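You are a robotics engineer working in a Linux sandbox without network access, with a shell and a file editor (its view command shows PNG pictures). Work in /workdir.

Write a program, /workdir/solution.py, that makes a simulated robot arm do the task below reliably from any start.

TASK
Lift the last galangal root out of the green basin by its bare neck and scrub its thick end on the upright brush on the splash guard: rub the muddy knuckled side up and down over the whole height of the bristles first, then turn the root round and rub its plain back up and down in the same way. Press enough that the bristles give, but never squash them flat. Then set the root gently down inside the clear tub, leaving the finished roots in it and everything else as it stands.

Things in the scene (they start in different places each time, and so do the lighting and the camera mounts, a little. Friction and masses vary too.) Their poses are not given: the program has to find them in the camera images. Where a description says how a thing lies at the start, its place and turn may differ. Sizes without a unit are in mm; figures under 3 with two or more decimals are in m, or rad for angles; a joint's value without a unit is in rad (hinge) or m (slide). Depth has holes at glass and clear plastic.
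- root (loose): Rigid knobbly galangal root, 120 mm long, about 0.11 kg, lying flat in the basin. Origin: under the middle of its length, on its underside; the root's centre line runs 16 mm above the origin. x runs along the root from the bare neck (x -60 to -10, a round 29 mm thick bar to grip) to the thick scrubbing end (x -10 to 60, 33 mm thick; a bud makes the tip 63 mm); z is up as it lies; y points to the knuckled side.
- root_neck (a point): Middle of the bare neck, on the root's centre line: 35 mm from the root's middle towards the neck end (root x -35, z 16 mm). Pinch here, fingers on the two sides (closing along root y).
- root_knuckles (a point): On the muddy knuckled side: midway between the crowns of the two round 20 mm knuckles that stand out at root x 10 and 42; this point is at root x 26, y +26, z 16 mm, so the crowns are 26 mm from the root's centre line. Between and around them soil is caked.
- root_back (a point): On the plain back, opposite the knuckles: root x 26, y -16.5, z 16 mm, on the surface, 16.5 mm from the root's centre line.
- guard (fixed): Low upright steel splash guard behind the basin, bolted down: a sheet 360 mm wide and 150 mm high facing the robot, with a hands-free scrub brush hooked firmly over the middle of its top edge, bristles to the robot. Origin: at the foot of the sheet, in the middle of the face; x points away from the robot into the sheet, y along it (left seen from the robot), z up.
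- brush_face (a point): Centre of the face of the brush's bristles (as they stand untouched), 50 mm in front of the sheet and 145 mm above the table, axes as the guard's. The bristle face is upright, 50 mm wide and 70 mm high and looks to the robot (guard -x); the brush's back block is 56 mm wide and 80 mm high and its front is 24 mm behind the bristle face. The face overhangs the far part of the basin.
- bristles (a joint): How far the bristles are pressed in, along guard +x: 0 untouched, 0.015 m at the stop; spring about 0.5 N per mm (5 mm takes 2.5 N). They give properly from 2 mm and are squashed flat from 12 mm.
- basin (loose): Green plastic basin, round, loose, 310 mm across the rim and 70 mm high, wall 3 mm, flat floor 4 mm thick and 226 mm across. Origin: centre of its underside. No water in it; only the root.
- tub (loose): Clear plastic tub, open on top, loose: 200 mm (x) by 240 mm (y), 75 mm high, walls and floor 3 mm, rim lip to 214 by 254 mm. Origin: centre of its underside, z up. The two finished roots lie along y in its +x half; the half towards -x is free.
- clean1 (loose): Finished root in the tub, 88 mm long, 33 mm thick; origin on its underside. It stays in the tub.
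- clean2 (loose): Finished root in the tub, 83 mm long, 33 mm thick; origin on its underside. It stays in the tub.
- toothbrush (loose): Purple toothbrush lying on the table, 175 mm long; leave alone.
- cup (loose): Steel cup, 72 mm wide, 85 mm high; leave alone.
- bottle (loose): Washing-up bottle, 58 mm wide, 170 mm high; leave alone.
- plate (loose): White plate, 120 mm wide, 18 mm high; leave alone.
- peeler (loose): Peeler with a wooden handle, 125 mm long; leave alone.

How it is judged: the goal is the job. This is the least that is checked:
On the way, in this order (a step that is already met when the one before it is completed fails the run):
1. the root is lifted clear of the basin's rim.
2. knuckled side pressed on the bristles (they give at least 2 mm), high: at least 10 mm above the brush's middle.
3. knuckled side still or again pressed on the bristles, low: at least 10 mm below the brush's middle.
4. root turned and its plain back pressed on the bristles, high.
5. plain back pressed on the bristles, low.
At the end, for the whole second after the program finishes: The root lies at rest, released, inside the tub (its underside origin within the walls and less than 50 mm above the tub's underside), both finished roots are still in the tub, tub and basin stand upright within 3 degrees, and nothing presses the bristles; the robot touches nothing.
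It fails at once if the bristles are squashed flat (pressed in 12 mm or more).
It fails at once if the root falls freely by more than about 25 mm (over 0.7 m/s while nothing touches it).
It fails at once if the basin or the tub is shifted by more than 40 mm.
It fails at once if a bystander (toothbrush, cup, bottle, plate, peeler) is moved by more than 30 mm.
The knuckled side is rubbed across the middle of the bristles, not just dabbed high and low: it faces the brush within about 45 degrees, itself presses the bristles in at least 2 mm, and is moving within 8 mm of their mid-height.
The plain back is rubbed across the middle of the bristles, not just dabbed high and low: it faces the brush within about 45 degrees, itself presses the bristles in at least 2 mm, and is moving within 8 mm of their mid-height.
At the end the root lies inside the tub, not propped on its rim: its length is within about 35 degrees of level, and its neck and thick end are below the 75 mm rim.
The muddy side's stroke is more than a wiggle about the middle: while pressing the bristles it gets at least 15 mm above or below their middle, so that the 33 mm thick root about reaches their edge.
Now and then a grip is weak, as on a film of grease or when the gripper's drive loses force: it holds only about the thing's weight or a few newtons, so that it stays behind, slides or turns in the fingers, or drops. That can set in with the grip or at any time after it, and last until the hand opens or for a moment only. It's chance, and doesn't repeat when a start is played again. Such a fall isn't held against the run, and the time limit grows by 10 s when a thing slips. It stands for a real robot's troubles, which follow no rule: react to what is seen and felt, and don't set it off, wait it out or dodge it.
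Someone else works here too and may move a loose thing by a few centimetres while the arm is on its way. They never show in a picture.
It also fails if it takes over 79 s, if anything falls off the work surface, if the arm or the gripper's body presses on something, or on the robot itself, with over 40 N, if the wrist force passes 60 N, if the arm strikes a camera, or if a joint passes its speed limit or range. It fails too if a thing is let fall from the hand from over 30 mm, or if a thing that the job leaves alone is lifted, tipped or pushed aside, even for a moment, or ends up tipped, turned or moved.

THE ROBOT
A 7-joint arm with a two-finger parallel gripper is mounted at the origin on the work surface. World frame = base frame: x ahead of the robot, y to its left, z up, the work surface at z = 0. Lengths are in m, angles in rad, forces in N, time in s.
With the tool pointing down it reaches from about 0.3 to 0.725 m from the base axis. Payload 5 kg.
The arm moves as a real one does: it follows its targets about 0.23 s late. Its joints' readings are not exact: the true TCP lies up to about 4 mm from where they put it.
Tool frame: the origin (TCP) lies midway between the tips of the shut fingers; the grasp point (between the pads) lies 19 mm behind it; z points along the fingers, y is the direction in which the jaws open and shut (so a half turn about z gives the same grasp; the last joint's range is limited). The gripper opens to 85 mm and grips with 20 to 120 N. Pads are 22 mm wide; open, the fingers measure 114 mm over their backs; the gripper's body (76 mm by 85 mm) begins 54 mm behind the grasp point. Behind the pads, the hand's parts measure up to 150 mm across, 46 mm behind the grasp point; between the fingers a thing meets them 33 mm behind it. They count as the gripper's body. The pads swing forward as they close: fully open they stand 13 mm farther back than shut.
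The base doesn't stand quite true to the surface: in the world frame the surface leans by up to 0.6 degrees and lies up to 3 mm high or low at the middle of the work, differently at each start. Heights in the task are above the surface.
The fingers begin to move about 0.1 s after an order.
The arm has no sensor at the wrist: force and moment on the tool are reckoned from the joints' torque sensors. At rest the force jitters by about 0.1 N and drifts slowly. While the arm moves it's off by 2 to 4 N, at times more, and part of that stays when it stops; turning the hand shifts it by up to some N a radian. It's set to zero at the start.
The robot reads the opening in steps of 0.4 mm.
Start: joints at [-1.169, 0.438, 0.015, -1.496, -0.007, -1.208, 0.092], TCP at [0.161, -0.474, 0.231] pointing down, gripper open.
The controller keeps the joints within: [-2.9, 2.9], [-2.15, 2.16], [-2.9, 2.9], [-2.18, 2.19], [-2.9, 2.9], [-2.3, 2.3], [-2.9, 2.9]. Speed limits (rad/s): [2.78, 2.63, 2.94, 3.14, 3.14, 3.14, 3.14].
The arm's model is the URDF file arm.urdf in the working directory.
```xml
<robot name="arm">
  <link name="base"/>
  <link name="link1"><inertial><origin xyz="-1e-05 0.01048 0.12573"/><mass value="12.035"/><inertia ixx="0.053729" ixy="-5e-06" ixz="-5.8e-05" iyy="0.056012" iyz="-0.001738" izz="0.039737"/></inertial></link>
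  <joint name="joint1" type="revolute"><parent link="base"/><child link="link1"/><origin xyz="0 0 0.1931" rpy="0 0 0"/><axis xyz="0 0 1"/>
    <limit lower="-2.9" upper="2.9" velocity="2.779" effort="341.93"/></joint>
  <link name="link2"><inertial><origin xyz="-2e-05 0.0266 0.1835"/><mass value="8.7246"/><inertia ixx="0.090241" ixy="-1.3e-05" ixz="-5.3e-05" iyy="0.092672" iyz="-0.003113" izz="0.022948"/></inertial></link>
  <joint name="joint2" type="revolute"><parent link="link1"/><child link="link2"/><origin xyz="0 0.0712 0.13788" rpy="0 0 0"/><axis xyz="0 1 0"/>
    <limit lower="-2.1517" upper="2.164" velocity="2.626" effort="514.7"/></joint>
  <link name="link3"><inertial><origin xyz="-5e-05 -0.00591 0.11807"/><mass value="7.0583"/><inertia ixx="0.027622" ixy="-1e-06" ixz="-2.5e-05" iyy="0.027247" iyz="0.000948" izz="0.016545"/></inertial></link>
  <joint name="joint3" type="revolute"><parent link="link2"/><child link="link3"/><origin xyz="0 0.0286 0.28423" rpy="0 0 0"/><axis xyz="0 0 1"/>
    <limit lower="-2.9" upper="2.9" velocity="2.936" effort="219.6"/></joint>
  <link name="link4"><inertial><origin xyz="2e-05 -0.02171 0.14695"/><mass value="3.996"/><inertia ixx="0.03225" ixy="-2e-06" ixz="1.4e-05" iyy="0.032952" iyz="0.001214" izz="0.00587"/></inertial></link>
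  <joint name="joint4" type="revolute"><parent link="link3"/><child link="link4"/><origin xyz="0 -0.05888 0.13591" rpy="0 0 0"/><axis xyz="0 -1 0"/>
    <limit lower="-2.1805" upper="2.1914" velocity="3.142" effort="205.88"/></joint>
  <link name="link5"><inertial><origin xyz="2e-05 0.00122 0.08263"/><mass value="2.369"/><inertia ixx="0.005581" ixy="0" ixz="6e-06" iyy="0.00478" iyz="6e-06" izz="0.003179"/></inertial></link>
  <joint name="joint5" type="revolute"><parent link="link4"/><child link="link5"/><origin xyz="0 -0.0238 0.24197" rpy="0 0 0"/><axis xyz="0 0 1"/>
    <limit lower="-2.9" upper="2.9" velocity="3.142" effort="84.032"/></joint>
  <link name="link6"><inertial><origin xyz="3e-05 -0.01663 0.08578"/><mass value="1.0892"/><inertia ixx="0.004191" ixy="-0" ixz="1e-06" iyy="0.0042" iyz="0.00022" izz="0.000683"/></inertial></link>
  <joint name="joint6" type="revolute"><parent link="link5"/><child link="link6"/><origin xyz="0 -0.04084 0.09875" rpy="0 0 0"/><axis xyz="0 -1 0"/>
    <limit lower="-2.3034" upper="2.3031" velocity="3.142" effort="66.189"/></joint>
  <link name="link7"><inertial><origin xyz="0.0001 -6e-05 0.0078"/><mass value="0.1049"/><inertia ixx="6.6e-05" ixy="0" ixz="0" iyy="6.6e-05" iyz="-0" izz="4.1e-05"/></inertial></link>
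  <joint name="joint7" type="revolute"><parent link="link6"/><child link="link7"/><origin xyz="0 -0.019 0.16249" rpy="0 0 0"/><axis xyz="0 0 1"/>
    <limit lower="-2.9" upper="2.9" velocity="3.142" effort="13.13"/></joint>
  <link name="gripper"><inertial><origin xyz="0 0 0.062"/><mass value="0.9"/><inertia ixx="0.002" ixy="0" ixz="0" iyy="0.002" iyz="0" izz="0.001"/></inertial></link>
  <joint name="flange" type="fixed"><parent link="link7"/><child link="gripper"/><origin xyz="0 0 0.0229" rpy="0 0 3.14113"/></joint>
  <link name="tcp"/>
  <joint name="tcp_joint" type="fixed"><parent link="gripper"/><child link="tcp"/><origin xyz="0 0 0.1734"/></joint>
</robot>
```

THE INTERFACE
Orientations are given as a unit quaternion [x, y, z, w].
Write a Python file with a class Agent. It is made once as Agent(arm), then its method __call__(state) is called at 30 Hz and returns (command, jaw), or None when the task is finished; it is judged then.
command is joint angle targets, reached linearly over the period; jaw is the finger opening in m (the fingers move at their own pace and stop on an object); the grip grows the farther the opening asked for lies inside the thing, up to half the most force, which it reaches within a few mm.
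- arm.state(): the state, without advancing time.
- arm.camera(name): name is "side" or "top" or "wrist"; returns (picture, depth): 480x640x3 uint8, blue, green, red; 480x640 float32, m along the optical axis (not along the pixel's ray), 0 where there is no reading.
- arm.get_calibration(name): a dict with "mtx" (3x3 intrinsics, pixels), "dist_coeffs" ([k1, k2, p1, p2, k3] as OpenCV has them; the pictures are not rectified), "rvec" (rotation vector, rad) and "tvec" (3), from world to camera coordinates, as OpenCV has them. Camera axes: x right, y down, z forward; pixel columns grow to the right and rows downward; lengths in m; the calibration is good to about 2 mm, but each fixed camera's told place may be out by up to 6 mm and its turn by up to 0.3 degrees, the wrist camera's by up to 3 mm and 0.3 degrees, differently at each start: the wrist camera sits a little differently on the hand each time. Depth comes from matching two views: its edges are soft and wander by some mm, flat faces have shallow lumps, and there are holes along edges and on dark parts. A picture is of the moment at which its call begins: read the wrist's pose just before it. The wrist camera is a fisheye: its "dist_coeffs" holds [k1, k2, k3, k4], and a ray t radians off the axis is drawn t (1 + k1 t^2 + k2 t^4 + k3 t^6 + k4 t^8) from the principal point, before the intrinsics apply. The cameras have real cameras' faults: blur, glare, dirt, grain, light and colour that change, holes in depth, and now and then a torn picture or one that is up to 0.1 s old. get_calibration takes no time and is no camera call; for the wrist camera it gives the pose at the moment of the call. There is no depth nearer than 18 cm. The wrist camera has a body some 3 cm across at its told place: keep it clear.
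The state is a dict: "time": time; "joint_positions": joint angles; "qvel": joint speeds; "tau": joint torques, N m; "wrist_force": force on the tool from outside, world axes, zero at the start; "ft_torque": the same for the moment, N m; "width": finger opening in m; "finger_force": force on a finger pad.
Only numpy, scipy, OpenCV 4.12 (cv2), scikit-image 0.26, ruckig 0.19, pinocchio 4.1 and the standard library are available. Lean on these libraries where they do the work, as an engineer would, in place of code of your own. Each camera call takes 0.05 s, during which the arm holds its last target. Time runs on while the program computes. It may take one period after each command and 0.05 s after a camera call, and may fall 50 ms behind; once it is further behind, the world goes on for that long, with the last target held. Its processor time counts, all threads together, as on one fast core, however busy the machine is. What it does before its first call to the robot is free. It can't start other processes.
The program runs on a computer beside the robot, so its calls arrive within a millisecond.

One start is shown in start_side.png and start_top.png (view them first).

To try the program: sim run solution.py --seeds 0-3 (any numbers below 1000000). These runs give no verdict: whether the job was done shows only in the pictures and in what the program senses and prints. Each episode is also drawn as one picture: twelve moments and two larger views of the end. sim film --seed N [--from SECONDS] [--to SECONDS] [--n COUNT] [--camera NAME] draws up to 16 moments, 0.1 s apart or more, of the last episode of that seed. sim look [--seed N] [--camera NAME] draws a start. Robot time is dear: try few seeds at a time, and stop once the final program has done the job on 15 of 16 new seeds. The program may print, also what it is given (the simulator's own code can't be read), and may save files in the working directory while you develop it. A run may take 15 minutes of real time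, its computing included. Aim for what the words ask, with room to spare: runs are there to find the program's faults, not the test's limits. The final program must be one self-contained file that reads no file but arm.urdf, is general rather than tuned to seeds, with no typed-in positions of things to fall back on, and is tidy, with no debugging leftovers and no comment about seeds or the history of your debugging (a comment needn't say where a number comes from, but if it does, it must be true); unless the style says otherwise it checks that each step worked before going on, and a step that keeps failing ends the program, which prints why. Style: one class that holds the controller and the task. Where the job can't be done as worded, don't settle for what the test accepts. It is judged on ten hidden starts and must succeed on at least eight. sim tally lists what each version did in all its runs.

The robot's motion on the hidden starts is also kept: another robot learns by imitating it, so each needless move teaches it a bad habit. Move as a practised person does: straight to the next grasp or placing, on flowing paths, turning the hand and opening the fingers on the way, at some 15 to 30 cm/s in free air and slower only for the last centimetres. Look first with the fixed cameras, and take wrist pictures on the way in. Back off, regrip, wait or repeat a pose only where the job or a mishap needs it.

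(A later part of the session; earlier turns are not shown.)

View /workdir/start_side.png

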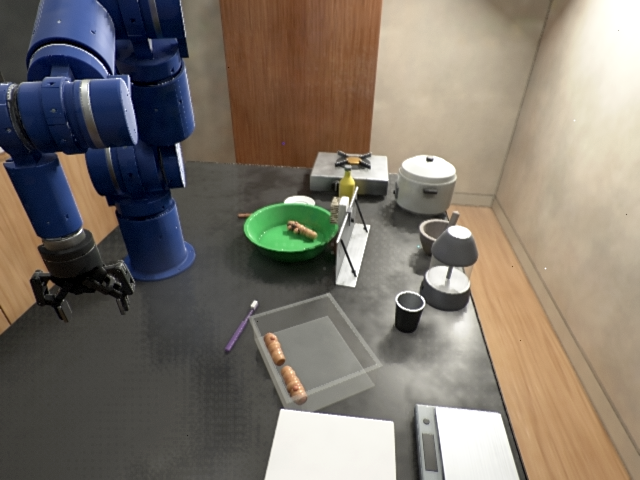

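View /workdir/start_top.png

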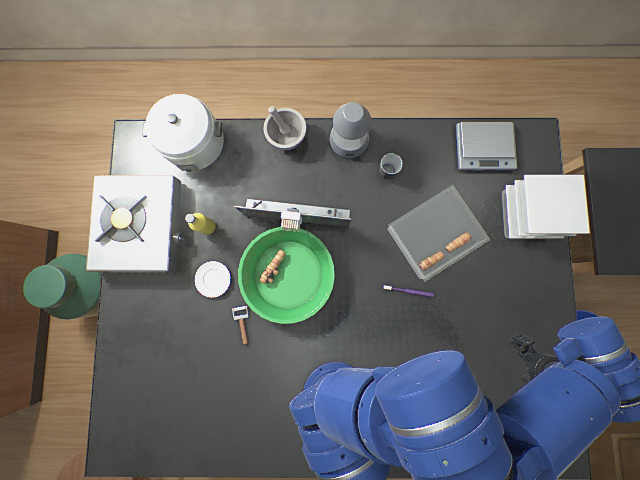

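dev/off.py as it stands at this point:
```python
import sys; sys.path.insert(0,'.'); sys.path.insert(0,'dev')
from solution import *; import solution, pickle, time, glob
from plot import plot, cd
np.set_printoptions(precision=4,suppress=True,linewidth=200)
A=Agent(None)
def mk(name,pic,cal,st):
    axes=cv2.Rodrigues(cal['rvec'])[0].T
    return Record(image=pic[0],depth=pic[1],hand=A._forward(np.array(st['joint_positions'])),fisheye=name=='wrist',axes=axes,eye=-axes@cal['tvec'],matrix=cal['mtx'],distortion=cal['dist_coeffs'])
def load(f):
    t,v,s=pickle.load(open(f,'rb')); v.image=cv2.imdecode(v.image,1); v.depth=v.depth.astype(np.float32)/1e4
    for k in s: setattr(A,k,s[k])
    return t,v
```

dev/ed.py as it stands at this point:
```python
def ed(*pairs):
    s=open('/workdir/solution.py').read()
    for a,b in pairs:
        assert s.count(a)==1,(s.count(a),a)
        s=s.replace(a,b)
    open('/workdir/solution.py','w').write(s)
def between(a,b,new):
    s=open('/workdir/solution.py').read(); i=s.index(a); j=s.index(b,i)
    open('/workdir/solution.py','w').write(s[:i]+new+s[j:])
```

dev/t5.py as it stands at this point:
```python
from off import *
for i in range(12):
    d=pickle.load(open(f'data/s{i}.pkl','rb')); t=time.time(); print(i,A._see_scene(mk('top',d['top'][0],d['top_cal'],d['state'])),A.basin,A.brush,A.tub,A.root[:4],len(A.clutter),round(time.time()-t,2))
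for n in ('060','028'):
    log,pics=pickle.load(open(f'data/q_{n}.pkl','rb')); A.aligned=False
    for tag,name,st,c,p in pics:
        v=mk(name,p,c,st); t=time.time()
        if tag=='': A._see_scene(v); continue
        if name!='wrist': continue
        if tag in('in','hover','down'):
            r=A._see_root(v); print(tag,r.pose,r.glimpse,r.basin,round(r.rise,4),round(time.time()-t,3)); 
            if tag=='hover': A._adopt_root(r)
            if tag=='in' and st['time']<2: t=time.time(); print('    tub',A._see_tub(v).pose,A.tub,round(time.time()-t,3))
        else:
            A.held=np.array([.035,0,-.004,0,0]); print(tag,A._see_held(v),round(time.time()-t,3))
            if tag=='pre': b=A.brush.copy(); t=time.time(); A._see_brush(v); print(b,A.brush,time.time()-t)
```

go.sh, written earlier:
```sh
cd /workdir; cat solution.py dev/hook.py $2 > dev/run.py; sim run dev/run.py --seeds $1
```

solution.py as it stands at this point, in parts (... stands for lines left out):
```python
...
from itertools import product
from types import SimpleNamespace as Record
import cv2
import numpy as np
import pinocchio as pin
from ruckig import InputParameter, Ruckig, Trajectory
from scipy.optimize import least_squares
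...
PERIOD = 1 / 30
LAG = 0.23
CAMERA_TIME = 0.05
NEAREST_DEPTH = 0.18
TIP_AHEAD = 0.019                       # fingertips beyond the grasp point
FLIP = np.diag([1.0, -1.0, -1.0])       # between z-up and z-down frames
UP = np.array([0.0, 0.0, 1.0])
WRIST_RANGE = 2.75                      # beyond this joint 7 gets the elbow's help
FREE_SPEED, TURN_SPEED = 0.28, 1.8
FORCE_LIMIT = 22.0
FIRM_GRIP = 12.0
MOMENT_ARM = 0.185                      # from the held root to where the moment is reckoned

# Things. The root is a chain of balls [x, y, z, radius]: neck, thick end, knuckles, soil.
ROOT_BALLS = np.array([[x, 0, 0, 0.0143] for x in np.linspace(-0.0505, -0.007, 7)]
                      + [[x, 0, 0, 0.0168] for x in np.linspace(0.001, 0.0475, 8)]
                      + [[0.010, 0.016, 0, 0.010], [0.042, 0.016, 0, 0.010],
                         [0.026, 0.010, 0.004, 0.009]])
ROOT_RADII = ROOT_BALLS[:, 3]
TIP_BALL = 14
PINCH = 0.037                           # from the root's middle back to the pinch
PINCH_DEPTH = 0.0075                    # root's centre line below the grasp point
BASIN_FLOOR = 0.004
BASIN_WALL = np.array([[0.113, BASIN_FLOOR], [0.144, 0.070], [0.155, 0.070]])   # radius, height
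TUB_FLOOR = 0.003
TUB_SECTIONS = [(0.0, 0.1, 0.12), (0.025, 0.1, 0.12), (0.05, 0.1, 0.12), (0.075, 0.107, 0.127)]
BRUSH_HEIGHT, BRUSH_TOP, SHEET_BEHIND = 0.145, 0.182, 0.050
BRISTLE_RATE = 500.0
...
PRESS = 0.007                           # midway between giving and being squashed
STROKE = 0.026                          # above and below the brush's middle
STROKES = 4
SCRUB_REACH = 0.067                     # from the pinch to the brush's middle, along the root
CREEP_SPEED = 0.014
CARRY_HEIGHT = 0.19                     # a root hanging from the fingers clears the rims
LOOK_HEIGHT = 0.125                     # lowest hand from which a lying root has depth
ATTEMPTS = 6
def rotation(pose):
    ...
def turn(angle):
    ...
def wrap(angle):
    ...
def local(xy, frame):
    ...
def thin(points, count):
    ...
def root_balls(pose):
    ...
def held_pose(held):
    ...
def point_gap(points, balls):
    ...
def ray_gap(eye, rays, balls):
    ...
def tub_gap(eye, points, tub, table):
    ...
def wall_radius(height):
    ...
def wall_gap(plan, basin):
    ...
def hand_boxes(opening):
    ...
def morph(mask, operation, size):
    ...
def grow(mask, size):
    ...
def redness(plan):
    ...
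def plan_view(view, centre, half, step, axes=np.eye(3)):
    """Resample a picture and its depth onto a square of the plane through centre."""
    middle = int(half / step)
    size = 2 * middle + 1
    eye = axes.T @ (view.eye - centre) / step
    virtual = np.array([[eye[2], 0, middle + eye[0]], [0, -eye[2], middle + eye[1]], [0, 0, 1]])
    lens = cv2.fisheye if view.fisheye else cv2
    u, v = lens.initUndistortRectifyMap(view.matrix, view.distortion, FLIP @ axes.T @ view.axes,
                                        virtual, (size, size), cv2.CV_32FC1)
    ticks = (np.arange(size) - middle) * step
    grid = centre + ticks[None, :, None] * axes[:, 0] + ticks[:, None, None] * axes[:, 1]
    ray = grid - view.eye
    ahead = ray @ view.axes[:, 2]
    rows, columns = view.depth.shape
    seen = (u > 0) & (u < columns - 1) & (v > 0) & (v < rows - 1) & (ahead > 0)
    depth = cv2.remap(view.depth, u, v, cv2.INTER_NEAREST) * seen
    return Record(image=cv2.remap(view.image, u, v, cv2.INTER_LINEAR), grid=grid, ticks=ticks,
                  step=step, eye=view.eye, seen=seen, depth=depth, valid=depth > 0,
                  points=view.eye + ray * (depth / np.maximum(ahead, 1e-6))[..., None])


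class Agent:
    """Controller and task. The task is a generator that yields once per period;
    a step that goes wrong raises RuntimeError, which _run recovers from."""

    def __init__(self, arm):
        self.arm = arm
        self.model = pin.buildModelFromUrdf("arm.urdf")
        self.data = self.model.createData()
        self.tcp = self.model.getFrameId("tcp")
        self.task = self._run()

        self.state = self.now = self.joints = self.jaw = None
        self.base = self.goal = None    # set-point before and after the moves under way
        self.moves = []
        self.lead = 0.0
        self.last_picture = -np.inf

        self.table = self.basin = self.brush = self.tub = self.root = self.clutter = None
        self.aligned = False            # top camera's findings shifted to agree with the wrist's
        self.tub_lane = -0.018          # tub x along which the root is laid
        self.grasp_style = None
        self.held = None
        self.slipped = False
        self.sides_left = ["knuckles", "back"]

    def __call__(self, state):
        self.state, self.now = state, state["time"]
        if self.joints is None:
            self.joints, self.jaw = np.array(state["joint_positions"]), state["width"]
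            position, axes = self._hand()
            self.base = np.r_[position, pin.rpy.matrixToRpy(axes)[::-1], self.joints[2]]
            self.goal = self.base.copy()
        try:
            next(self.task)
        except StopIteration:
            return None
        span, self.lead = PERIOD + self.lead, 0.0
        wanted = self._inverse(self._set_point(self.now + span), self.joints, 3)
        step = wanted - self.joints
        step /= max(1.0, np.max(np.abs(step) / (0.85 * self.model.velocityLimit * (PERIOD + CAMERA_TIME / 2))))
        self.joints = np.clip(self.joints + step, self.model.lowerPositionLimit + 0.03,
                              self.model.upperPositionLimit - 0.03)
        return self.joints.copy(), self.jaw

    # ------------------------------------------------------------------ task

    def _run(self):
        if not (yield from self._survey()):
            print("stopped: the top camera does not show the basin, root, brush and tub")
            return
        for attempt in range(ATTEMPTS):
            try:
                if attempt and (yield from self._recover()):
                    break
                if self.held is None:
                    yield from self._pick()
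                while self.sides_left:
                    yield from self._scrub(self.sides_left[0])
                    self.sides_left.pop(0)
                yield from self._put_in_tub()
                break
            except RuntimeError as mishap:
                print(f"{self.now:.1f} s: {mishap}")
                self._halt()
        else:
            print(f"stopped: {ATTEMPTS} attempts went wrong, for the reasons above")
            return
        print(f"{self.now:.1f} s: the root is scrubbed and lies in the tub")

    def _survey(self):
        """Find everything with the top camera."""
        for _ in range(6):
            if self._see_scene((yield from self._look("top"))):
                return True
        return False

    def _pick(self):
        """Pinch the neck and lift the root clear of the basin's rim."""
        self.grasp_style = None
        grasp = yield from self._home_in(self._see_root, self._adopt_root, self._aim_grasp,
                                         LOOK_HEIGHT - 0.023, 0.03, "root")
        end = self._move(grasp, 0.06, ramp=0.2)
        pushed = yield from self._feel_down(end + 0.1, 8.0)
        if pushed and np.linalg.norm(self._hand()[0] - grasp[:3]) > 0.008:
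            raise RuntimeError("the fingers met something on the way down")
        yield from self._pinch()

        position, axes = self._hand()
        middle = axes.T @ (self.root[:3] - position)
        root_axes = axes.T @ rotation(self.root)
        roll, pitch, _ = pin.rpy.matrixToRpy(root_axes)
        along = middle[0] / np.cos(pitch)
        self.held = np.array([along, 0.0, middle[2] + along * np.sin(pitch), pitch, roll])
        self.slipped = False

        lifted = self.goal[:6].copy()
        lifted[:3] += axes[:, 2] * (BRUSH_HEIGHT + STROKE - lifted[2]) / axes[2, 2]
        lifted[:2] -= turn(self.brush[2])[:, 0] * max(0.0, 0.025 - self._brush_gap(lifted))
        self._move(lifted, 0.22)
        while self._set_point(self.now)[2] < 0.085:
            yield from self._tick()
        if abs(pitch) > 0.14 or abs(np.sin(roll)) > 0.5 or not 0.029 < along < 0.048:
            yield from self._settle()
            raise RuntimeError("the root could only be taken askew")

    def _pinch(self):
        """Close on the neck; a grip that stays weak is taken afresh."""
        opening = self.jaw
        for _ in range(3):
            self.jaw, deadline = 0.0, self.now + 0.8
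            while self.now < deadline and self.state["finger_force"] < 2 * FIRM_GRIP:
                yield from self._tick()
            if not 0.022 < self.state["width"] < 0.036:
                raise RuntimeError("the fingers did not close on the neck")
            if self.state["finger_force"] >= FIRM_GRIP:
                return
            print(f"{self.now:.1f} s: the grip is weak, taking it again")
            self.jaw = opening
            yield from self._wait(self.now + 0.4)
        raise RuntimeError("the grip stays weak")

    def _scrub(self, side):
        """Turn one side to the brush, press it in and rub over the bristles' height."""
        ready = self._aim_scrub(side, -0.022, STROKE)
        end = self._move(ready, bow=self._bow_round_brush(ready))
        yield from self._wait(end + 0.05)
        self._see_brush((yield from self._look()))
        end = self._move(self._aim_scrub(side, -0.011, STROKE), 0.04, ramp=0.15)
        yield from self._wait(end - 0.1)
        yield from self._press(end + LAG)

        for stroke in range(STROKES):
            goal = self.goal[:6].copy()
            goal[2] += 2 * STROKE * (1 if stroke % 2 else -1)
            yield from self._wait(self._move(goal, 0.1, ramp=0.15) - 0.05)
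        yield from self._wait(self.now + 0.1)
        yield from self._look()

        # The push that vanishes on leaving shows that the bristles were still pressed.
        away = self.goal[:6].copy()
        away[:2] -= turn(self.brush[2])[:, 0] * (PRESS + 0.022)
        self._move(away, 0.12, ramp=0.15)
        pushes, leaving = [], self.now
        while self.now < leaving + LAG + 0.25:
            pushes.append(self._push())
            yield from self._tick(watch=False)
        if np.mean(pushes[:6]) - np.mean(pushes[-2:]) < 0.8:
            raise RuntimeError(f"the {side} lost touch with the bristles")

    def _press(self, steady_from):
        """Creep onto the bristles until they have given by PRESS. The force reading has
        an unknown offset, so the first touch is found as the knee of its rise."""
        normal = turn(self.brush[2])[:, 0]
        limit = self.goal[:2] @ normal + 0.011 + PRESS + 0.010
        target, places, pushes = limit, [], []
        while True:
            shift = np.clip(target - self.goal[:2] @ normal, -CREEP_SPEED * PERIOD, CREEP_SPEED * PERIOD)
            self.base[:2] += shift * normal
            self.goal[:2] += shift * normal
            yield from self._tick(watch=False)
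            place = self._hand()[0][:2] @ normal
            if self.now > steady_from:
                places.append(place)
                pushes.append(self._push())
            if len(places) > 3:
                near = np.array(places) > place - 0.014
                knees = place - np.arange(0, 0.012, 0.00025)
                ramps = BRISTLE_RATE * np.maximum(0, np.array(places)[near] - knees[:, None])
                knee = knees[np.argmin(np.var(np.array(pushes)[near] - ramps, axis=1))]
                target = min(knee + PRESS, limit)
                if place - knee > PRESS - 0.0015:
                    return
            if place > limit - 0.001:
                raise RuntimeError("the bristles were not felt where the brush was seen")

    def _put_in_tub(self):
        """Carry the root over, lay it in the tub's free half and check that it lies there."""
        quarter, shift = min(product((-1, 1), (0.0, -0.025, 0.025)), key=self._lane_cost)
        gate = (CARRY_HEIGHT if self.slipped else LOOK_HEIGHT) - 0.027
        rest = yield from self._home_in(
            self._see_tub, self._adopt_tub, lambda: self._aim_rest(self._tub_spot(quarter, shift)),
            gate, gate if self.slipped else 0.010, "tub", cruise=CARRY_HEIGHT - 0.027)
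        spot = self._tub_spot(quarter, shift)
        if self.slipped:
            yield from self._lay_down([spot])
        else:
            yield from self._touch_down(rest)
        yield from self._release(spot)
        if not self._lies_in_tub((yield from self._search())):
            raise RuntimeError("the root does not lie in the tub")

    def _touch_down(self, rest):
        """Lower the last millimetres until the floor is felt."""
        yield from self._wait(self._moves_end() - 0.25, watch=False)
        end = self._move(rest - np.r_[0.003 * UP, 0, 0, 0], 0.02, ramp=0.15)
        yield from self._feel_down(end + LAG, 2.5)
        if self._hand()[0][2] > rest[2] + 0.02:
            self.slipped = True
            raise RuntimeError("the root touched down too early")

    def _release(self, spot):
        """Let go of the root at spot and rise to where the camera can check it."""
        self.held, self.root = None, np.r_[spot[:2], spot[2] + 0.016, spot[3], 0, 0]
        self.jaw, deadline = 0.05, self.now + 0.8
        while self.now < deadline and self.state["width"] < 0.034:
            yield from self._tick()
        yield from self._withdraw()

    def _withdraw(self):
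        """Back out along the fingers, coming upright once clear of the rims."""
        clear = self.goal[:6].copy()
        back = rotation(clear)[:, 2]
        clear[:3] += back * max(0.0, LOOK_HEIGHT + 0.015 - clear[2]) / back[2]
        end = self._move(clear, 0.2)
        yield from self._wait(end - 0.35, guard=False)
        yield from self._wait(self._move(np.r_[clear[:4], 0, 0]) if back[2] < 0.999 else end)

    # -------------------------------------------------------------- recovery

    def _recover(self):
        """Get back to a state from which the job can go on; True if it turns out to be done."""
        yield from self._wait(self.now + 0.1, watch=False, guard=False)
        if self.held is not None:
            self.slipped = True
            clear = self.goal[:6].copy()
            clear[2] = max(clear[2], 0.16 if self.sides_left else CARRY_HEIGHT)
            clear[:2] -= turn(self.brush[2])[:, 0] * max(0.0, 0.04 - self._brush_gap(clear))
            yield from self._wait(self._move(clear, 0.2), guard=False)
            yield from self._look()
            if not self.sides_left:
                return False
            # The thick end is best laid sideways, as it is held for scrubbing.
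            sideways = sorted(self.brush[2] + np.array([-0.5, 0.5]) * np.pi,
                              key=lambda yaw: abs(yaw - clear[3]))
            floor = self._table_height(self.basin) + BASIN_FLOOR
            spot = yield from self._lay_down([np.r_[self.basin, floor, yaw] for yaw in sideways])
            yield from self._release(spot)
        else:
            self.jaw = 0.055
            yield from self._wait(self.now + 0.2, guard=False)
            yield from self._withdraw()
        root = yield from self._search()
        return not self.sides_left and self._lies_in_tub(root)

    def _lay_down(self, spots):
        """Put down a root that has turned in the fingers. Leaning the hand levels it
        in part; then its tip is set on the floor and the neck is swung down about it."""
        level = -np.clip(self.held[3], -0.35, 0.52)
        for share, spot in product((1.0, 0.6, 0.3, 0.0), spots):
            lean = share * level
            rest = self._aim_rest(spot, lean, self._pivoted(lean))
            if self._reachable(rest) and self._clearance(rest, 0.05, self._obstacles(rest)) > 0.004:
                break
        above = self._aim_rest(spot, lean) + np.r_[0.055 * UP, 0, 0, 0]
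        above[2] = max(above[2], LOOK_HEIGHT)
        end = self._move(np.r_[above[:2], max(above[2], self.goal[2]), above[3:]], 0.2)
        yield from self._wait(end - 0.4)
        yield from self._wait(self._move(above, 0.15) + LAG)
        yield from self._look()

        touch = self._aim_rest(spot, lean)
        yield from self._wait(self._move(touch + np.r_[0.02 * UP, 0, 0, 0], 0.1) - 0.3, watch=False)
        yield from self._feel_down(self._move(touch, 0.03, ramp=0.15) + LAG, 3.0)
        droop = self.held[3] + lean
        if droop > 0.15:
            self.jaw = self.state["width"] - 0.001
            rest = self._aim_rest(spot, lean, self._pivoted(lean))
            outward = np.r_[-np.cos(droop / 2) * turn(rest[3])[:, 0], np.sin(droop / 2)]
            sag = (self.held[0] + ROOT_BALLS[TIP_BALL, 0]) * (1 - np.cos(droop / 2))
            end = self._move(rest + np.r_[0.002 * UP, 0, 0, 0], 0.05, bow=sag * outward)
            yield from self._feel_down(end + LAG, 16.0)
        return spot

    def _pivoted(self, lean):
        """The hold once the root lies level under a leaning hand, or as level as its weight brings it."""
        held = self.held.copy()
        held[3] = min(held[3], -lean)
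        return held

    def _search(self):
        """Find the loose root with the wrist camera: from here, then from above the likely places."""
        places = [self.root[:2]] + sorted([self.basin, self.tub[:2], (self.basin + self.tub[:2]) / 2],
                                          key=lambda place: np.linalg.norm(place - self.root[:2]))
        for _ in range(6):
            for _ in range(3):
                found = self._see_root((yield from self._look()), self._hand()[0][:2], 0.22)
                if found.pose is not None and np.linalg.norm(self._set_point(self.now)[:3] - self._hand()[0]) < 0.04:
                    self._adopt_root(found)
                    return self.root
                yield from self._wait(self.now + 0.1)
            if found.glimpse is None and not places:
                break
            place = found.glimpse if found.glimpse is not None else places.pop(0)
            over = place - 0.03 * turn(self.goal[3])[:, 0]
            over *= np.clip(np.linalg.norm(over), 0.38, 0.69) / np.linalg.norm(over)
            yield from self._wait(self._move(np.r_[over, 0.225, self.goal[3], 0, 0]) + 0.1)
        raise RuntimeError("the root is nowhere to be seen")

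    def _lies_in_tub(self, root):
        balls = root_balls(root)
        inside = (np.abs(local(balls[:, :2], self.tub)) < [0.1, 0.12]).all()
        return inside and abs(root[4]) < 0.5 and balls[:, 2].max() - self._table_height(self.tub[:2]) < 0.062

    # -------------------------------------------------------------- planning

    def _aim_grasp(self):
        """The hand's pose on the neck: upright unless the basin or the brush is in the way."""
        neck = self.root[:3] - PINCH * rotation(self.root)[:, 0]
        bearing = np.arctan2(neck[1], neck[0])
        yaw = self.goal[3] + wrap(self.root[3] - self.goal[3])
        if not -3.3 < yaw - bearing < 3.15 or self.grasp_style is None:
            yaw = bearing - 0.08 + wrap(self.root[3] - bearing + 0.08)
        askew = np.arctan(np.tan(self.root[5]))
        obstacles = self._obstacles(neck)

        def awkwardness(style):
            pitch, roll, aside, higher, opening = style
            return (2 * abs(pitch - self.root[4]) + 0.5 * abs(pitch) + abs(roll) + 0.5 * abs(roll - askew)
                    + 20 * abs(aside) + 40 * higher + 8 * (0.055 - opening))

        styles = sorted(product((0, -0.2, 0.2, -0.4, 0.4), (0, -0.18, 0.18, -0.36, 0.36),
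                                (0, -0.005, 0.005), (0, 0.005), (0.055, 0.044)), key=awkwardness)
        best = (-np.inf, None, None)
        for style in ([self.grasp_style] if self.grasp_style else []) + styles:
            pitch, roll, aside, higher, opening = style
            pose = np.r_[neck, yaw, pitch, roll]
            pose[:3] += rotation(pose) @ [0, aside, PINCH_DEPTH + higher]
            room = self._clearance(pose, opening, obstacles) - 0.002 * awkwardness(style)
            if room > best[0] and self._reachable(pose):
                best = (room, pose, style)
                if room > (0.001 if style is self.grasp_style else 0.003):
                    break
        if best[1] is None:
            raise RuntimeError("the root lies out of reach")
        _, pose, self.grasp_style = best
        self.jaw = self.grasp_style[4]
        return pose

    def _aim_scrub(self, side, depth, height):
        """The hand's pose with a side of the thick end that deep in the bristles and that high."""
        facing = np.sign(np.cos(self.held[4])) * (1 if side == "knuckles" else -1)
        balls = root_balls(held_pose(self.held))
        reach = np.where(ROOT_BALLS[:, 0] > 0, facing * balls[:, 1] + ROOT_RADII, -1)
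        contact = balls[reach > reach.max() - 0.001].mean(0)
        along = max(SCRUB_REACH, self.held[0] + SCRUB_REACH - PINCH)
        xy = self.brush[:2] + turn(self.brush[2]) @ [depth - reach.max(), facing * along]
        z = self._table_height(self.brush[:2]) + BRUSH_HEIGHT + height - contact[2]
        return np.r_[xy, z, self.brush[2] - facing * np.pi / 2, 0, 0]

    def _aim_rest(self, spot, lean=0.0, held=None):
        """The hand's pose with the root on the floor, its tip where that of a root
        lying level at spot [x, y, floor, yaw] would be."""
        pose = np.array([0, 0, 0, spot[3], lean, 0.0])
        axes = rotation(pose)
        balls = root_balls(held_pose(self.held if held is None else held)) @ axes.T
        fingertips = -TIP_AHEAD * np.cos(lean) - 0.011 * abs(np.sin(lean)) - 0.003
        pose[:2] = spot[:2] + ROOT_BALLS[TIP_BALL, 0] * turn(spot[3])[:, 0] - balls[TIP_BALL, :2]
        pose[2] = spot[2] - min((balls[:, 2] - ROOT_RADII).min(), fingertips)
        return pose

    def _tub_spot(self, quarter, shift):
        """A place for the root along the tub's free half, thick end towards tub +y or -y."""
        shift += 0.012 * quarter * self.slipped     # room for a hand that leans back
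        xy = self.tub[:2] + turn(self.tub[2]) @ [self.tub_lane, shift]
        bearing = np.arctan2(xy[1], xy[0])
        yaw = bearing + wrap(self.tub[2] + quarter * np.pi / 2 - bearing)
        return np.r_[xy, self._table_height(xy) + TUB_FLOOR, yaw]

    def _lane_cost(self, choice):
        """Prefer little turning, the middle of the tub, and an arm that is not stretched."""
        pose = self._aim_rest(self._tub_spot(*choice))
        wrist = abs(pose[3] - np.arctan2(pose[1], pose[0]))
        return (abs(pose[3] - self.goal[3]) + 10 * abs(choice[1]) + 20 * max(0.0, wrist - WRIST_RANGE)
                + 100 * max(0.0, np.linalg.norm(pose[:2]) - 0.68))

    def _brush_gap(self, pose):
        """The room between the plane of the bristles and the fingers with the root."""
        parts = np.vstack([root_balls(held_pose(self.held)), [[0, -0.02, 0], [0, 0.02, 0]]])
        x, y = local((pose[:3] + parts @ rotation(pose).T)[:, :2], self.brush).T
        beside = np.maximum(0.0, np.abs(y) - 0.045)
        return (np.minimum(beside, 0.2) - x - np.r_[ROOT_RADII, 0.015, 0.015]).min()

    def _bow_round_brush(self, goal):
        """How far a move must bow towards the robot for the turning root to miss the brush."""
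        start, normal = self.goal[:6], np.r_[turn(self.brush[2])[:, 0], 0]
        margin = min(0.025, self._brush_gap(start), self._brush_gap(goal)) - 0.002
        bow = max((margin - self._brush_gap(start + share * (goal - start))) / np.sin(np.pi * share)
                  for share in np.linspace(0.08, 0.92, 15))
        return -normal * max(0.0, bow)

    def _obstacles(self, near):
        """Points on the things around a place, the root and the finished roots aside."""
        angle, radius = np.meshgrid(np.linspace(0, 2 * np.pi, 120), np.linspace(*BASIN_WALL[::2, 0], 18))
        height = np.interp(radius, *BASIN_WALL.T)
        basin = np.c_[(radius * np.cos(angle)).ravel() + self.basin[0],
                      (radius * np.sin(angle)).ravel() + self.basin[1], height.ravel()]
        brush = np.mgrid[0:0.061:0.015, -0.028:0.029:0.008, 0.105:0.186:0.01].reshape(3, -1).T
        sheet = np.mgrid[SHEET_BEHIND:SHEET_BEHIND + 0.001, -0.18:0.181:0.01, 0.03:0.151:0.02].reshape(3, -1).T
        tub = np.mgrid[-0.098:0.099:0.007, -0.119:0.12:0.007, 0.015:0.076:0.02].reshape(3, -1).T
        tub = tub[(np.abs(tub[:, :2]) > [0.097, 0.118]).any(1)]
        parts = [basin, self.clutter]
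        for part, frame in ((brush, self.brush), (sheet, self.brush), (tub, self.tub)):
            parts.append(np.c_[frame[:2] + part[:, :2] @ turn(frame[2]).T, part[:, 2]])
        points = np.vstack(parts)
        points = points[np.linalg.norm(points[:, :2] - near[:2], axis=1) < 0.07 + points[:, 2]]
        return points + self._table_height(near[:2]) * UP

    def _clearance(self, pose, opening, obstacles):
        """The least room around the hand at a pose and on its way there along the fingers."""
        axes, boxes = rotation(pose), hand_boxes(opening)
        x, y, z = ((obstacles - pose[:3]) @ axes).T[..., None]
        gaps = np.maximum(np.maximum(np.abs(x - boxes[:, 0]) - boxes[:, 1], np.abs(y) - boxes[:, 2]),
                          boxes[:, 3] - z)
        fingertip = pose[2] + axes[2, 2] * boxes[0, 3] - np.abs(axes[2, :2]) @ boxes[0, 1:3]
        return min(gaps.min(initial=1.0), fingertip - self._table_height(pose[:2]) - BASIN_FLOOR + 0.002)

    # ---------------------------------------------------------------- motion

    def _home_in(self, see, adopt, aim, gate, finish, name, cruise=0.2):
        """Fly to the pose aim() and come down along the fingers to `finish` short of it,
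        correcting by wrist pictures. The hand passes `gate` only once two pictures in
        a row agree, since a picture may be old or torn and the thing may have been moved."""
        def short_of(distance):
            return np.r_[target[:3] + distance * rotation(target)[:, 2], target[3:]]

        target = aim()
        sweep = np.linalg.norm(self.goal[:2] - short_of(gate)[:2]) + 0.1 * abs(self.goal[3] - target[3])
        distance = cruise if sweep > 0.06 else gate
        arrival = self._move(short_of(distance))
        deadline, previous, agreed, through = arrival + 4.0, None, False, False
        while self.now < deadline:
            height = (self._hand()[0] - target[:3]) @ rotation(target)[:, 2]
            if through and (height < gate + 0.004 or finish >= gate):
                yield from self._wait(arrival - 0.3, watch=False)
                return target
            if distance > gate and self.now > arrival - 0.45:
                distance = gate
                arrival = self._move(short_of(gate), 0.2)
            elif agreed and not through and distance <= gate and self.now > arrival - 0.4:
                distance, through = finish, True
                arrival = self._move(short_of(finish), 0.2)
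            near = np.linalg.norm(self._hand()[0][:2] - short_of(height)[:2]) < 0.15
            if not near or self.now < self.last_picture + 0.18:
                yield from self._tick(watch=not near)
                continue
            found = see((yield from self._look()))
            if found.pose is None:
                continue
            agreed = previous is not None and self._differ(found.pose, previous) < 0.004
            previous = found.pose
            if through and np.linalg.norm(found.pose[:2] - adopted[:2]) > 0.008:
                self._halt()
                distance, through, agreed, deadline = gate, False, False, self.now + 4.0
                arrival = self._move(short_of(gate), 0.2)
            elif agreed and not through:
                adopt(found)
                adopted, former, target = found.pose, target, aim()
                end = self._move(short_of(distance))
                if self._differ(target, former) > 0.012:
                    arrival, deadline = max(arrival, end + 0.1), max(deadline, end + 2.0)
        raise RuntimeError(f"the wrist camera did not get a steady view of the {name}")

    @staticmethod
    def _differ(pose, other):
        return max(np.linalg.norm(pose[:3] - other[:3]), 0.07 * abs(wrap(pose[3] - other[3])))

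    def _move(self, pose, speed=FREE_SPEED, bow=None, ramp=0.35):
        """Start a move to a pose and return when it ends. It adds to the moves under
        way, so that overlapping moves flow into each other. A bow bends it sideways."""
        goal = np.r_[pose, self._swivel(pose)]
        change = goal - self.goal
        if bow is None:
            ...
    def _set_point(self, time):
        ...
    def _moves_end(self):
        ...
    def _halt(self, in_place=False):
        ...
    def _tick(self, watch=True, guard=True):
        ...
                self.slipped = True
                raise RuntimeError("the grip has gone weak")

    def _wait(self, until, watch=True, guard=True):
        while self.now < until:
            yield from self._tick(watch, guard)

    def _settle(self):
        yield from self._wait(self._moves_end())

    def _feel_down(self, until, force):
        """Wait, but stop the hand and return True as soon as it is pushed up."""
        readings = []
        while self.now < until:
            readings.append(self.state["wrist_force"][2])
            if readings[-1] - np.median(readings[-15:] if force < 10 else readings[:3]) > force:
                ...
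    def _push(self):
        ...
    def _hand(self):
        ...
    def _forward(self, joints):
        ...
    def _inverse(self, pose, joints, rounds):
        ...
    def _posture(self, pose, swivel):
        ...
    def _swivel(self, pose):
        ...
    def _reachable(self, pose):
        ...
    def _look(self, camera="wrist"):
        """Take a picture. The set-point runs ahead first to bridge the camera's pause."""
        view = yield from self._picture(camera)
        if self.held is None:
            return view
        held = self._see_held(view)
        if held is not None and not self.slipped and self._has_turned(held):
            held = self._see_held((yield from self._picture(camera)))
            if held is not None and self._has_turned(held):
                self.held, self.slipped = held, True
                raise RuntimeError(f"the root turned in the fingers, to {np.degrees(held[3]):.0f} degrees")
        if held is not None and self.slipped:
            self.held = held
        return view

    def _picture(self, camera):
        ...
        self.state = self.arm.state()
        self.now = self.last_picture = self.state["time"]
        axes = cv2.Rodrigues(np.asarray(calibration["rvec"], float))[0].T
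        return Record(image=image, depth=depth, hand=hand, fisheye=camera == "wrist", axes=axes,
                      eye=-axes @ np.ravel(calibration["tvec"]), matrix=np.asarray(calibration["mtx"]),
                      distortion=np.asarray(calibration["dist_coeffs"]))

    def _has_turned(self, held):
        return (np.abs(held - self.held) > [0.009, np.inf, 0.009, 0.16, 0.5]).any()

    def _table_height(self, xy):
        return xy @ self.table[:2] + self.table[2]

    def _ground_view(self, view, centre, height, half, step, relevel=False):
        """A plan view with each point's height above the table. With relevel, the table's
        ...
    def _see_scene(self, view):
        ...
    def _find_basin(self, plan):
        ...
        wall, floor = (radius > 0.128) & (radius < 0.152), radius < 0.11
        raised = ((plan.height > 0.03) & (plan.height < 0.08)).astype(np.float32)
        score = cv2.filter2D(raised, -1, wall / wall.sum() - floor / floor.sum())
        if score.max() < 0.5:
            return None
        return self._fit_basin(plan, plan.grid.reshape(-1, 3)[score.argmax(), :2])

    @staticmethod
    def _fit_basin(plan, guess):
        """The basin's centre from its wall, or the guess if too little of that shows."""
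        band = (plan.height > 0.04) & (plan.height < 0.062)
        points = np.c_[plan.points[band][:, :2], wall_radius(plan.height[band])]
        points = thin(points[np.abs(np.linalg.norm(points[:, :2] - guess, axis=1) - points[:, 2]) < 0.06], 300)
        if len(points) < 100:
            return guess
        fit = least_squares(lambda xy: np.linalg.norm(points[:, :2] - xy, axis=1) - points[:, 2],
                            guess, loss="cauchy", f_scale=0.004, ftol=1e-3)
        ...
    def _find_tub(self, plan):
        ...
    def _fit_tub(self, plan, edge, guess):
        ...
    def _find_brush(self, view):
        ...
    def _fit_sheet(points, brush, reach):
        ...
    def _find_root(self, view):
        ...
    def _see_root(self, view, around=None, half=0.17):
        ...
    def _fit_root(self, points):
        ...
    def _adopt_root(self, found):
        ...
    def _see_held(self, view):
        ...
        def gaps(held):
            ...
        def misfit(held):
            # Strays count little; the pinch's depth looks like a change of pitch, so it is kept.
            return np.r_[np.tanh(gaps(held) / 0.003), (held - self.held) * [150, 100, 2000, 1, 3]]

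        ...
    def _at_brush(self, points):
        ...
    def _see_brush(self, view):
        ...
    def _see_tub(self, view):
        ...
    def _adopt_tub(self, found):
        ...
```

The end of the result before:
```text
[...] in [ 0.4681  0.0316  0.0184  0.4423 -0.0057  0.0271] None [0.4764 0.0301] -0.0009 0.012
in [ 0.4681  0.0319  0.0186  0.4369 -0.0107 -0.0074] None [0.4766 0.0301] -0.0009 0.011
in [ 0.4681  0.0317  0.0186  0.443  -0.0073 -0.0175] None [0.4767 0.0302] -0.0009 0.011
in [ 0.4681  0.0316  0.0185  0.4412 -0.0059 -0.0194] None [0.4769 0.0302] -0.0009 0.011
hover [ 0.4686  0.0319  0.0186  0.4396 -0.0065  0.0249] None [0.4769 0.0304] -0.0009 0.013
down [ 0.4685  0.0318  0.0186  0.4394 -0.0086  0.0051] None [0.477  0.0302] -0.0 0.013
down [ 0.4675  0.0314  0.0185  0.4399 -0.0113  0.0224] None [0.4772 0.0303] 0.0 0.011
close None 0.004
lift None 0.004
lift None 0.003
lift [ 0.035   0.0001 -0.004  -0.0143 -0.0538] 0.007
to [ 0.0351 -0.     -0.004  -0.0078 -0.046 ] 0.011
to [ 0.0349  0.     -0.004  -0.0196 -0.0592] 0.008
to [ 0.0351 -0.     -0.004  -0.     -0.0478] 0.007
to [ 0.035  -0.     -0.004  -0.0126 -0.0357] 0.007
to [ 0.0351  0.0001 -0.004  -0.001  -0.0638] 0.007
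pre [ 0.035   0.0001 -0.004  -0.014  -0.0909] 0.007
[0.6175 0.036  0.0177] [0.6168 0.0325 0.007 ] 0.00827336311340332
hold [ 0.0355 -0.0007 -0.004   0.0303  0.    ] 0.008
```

```bash
cd /workdir; cat > dev/t7.py <<'E'
from off import *
o=[]
for n in ('060','028'):
    log,pics=pickle.load(open(f'data/q_{n}.pkl','rb'))
    r=[]
    for tag,name,st,c,p in pics:
        if name!='wrist' or tag not in('pre','hold'): continue
        v=mk(name,p,c,st); position,axes=v.hand
        plan=plan_view(v,position+axes@[.065,0,-.004],.05,.0002,axes); im=plan.image.copy(); im[plan.valid]=(im[plan.valid]*.4).astype(np.uint8)
        eye=axes.T@(v.eye-position); rays=((plan.grid-v.eye)@axes).reshape(-1,3); rays/=np.linalg.norm(rays,axis=1,keepdims=True)
        g=ray_gap(eye,rays,root_balls(held_pose([.0355,.0004,-.004,0,0]))).reshape(im.shape[:2]); im[abs(g)<.0001]=(255,255,0); r.append(im)
    o.append(np.hstack(r))
cv2.imwrite('pics/a.png',np.vstack(o))
E
python dev/t7.py
```

View /workdir/pics/a.png

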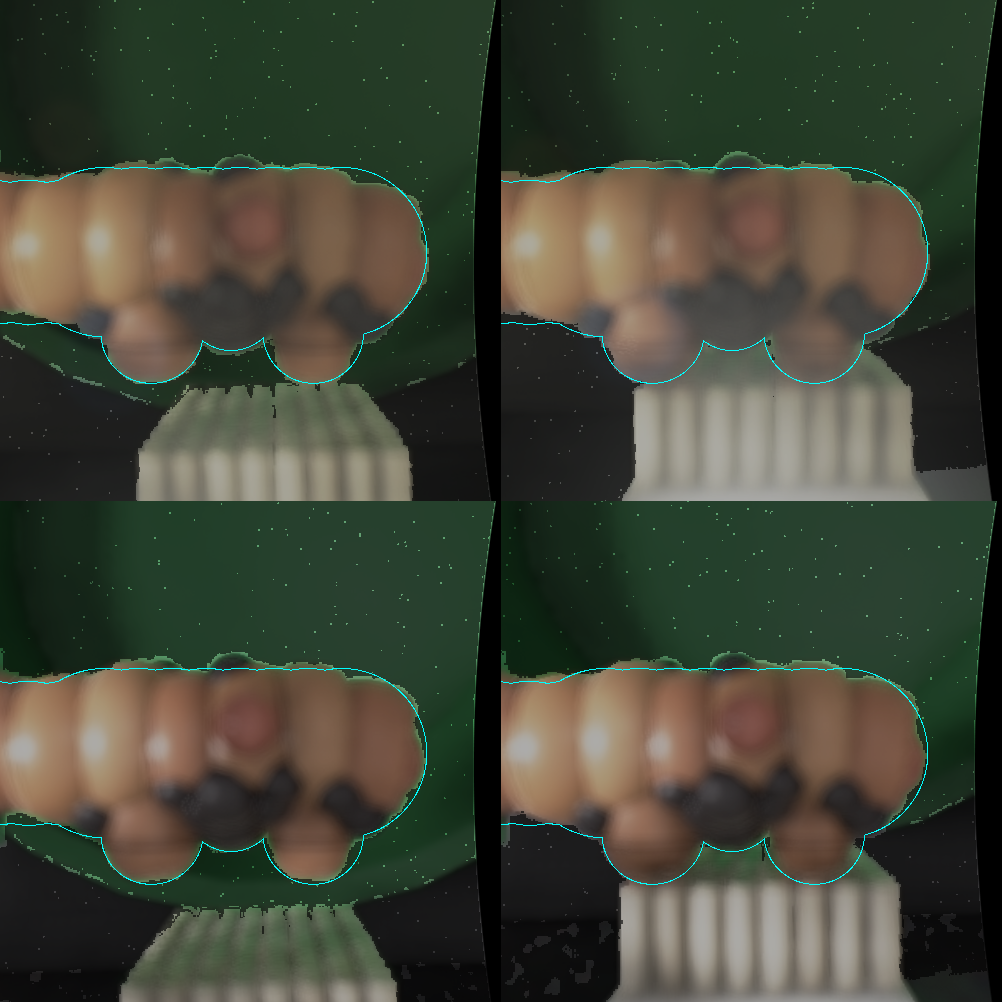

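```bash
cd /workdir; cat > dev/e2.py <<'E'
from ed import *
ed(("""[[x, 0, 0, 0.0168] for x in np.linspace(0.001, 0.0475, 8)]
""","""[[x, -0.0004, 0, 0.0169] for x in np.linspace(0.002, 0.039, 7)] + [[0.0495, 0, 0, 0.0146]]
"""),("[150, 100, 2000, 1, 3]","[500, 1200, 3000, 1, 4]"),
("neck, thick end, knuckles, soil","neck, thick end, tip, knuckles, soil"),
("        if abs(pitch) > 0.14 or abs(np.sin(roll)) > 0.5 or not 0.029 < along < 0.048:\n            yield from self._settle()\n",
 "        if self.slipped:\n            yield from self._wait(self._moves_end())\n"),
("        self.slipped = False\n\n        lifted","        self.slipped = self._is_askew(self.held, 0.7)\n\n        lifted"),
("""    def _settle(self):
        yield from self._wait(self._moves_end())

""",""),
("""    def _has_turned(self, held):
        return (np.abs(held - self.held) > [0.009, np.inf, 0.009, 0.16, 0.5]).any()
""",'''    @staticmethod
    def _is_askew(held, leeway=1.0):
        """Whether the root sits too crooked in the fingers to be scrubbed."""
        return (np.abs([held[0] - PINCH, held[3], np.sin(held[4])]) > leeway * np.array([0.011, 0.19, 0.6])).any()
'''),
("if held is not None and not self.slipped and self._has_turned(held):","if held is not None and not self.slipped and self._is_askew(held):"),
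("if held is not None and self._has_turned(held):","if held is not None and self._is_askew(held):"),
("        if held is not None and self.slipped:\n","        # Against the bristles half the outline is hidden: enough to see a slip, not to measure.\n        if held is not None and (self.slipped or self._brush_gap(self._set_point(self.now)[:6]) > 0.012):\n"),
)
E
cd dev; python e2.py; cd ..; python dev/t5.py | tail -n +13 | grep "^to\|^pre\|^hold"; sh dev/go.sh 0-3
```

```text
to [ 0.0358  0.0005 -0.004  -0.029  -0.0382] 0.008
to [ 0.0359  0.0005 -0.004  -0.0353 -0.0575] 0.008
to [ 0.0359  0.0005 -0.004  -0.0437 -0.0382] 0.008
to [ 0.036   0.0005 -0.004  -0.0336 -0.0488] 0.007
pre [ 0.0359  0.0005 -0.004  -0.0316 -0.0436] 0.007
hold [ 0.036   0.0001 -0.004  -0.0146 -0.0008] 0.008
to [ 0.0354  0.0001 -0.004  -0.0202 -0.0376] 0.008
to [ 0.0352  0.0002 -0.004  -0.0375 -0.074 ] 0.008
to [ 0.0353 -0.     -0.004  -0.0275 -0.0812] 0.008
to [ 0.0353  0.0001 -0.004  -0.029  -0.0369] 0.008
to [ 0.0353  0.0001 -0.004  -0.0268 -0.0835] 0.008
pre [ 0.0352  0.0001 -0.004  -0.0346 -0.0891] 0.008
hold [ 0.0355 -0.0002 -0.004  -0.0169  0.0019] 0.007
seed 0: ran (27.66 s, 0.29 s of it while the program computed)
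  peaks (forces smoothed over 0.04 s; joint_speed as a share of its limit): {'wrist_N': 29.97, 'joint_speed': 0.68}
  printed:
    24.9 s: the hand ran into something
    26.3 s: the root is scrubbed and lies in the tub
    log data/r515_230 maxcpu 0.051
     4.92 * feel 8.0 False z 0.0292
     5.76 * picked [ 0.0374  0.     -0.0084 -0.0083 -0.0229] (0, 0, 0, 0, 0.055) yaw -160
     7.09 * brush shift [-2.   2.5] -0.5 deg
     9.01 * pressed: face felt 0.2 mm beyond seen
    12.47 * knuckles depth 4.8..8.3 mm, stroke 49 mm, let-off 2.2 N
    14.82 * brush shift [ 4.  -0.5] 0.1 deg
    16.71 * pressed: face felt -0.8 mm beyond seen
    20.21 * back depth 4.1..9.1 mm, stroke 49 mm, let-off 3.1 N
    24.82 * feel 2.5 True z 0.0268
    26.27 * found [ 0.4085 -0.1922  0.0221  0.1614 -0.0069 -0.0138] in tub [-0.0177  0.0016] h 0.018
seed 1: ran (29.77 s, 0.31 s of it while the program computed)
  peaks (forces smoothed over 0.04 s; joint_speed as a share of its limit): {'wrist_N': 24.41, 'joint_speed': 0.66}
  printed:
    26.9 s: the hand ran into something
    28.4 s: the root is scrubbed and lies in the tub
    log data/r496_128 maxcpu 0.044
     4.42 * feel 8.0 False z 0.0294
     5.25 * picked [ 0.0371  0.     -0.0082 -0.0126 -0.0118] (0, 0, 0, 0, 0.055) yaw 131
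     7.93 * brush shift [-0.5  0.5] -0.9 deg
     9.95 * pressed: face felt 1.7 mm beyond seen
    13.42 * knuckles depth 4.0..9.3 mm, stroke 49 mm, let-off 3.7 N
    15.77 * brush shift [-1.1  0.5] 0.1 deg
    17.65 * pressed: face felt -0.1 mm beyond seen
    21.12 * back depth 3.8..9.4 mm, stroke 49 mm, let-off 3.6 N
    26.85 * feel 2.5 True z 0.0261
    28.37 * found [ 0.5132 -0.2921  0.0196  0.6719  0.0017 -0.0256] in tub [-0.0169 -0.0006] h 0.018
seed 2: ran (26.01 s, 0.31 s of it while the program computed)
  peaks (forces smoothed over 0.04 s; joint_speed as a share of its limit): {'wrist_N': 19.52, 'joint_speed': 0.67}
  printed:
    23.1 s: the hand ran into something
    24.6 s: the root is scrubbed and lies in the tub
    log data/r530_061 maxcpu 0.032
     4.45 * feel 8.0 False z 0.0294
     5.28 * picked [ 0.0366  0.     -0.0083 -0.0011 -0.0456] (0, 0, 0, 0, 0.055) yaw -64
     6.37 * brush shift [-0.4  0.5] -1.0 deg
     8.35 * pressed: face felt 1.4 mm beyond seen
    11.82 * knuckles depth 4.1..9.2 mm, stroke 49 mm, let-off 3.6 N
    14.17 * brush shift [ 4.7 -2. ] -0.0 deg
    16.08 * pressed: face felt -0.8 mm beyond seen
    19.58 * back depth 3.9..9.4 mm, stroke 49 mm, let-off 3.6 N
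    23.05 * feel 2.5 True z 0.0271
    24.60 * found [ 0.4385 -0.3464  0.0154  0.5742 -0.0154 -0.027 ] in tub [-0.0163  0.0035] h 0.019
seed 3: ran (29.42 s, 0.28 s of it while the program computed)
  peaks (forces smoothed over 0.04 s; joint_speed as a share of its limit): {'wrist_N': 10.19, 'joint_speed': 0.66}
  printed:
    21.6 s: the root turned in the fingers, to -40 degrees
    28.0 s: the root is scrubbed and lies in the tub
    log data/r478_029 maxcpu 0.030
     4.14 * feel 8.0 False z 0.0284
     4.97 * picked [ 0.0366  0.     -0.0082 -0.0184 -0.0246] (0, 0, 0, 0, 0.055) yaw 25
     6.72 * brush shift [-1.2 -2.5] -1.1 deg
     8.61 * pressed: face felt 0.2 mm beyond seen
    12.07 * knuckles depth 3.7..9.7 mm, stroke 49 mm, let-off 3.7 N
    14.43 * brush shift [3.1 2.5] -0.0 deg
    16.31 * pressed: face felt -0.5 mm beyond seen
    19.77 * back depth 3.6..9.7 mm, stroke 49 mm, let-off 4.2 N
    26.23 * feel 3.0 True z 0.0546
    28.04 * found [ 0.5264 -0.332   0.0176  2.276  -0.     -0.0248] in tub [-0.0222 -0.0005] h 0.019
seed 0 drawn, picture: /workdir/pics/film_18_0.png
seed 1 drawn, picture: /workdir/pics/film_18_1.png
seed 2 drawn, picture: /workdir/pics/film_18_2.png
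seed 3 drawn, picture: /workdir/pics/film_18_3.png
4 run
```

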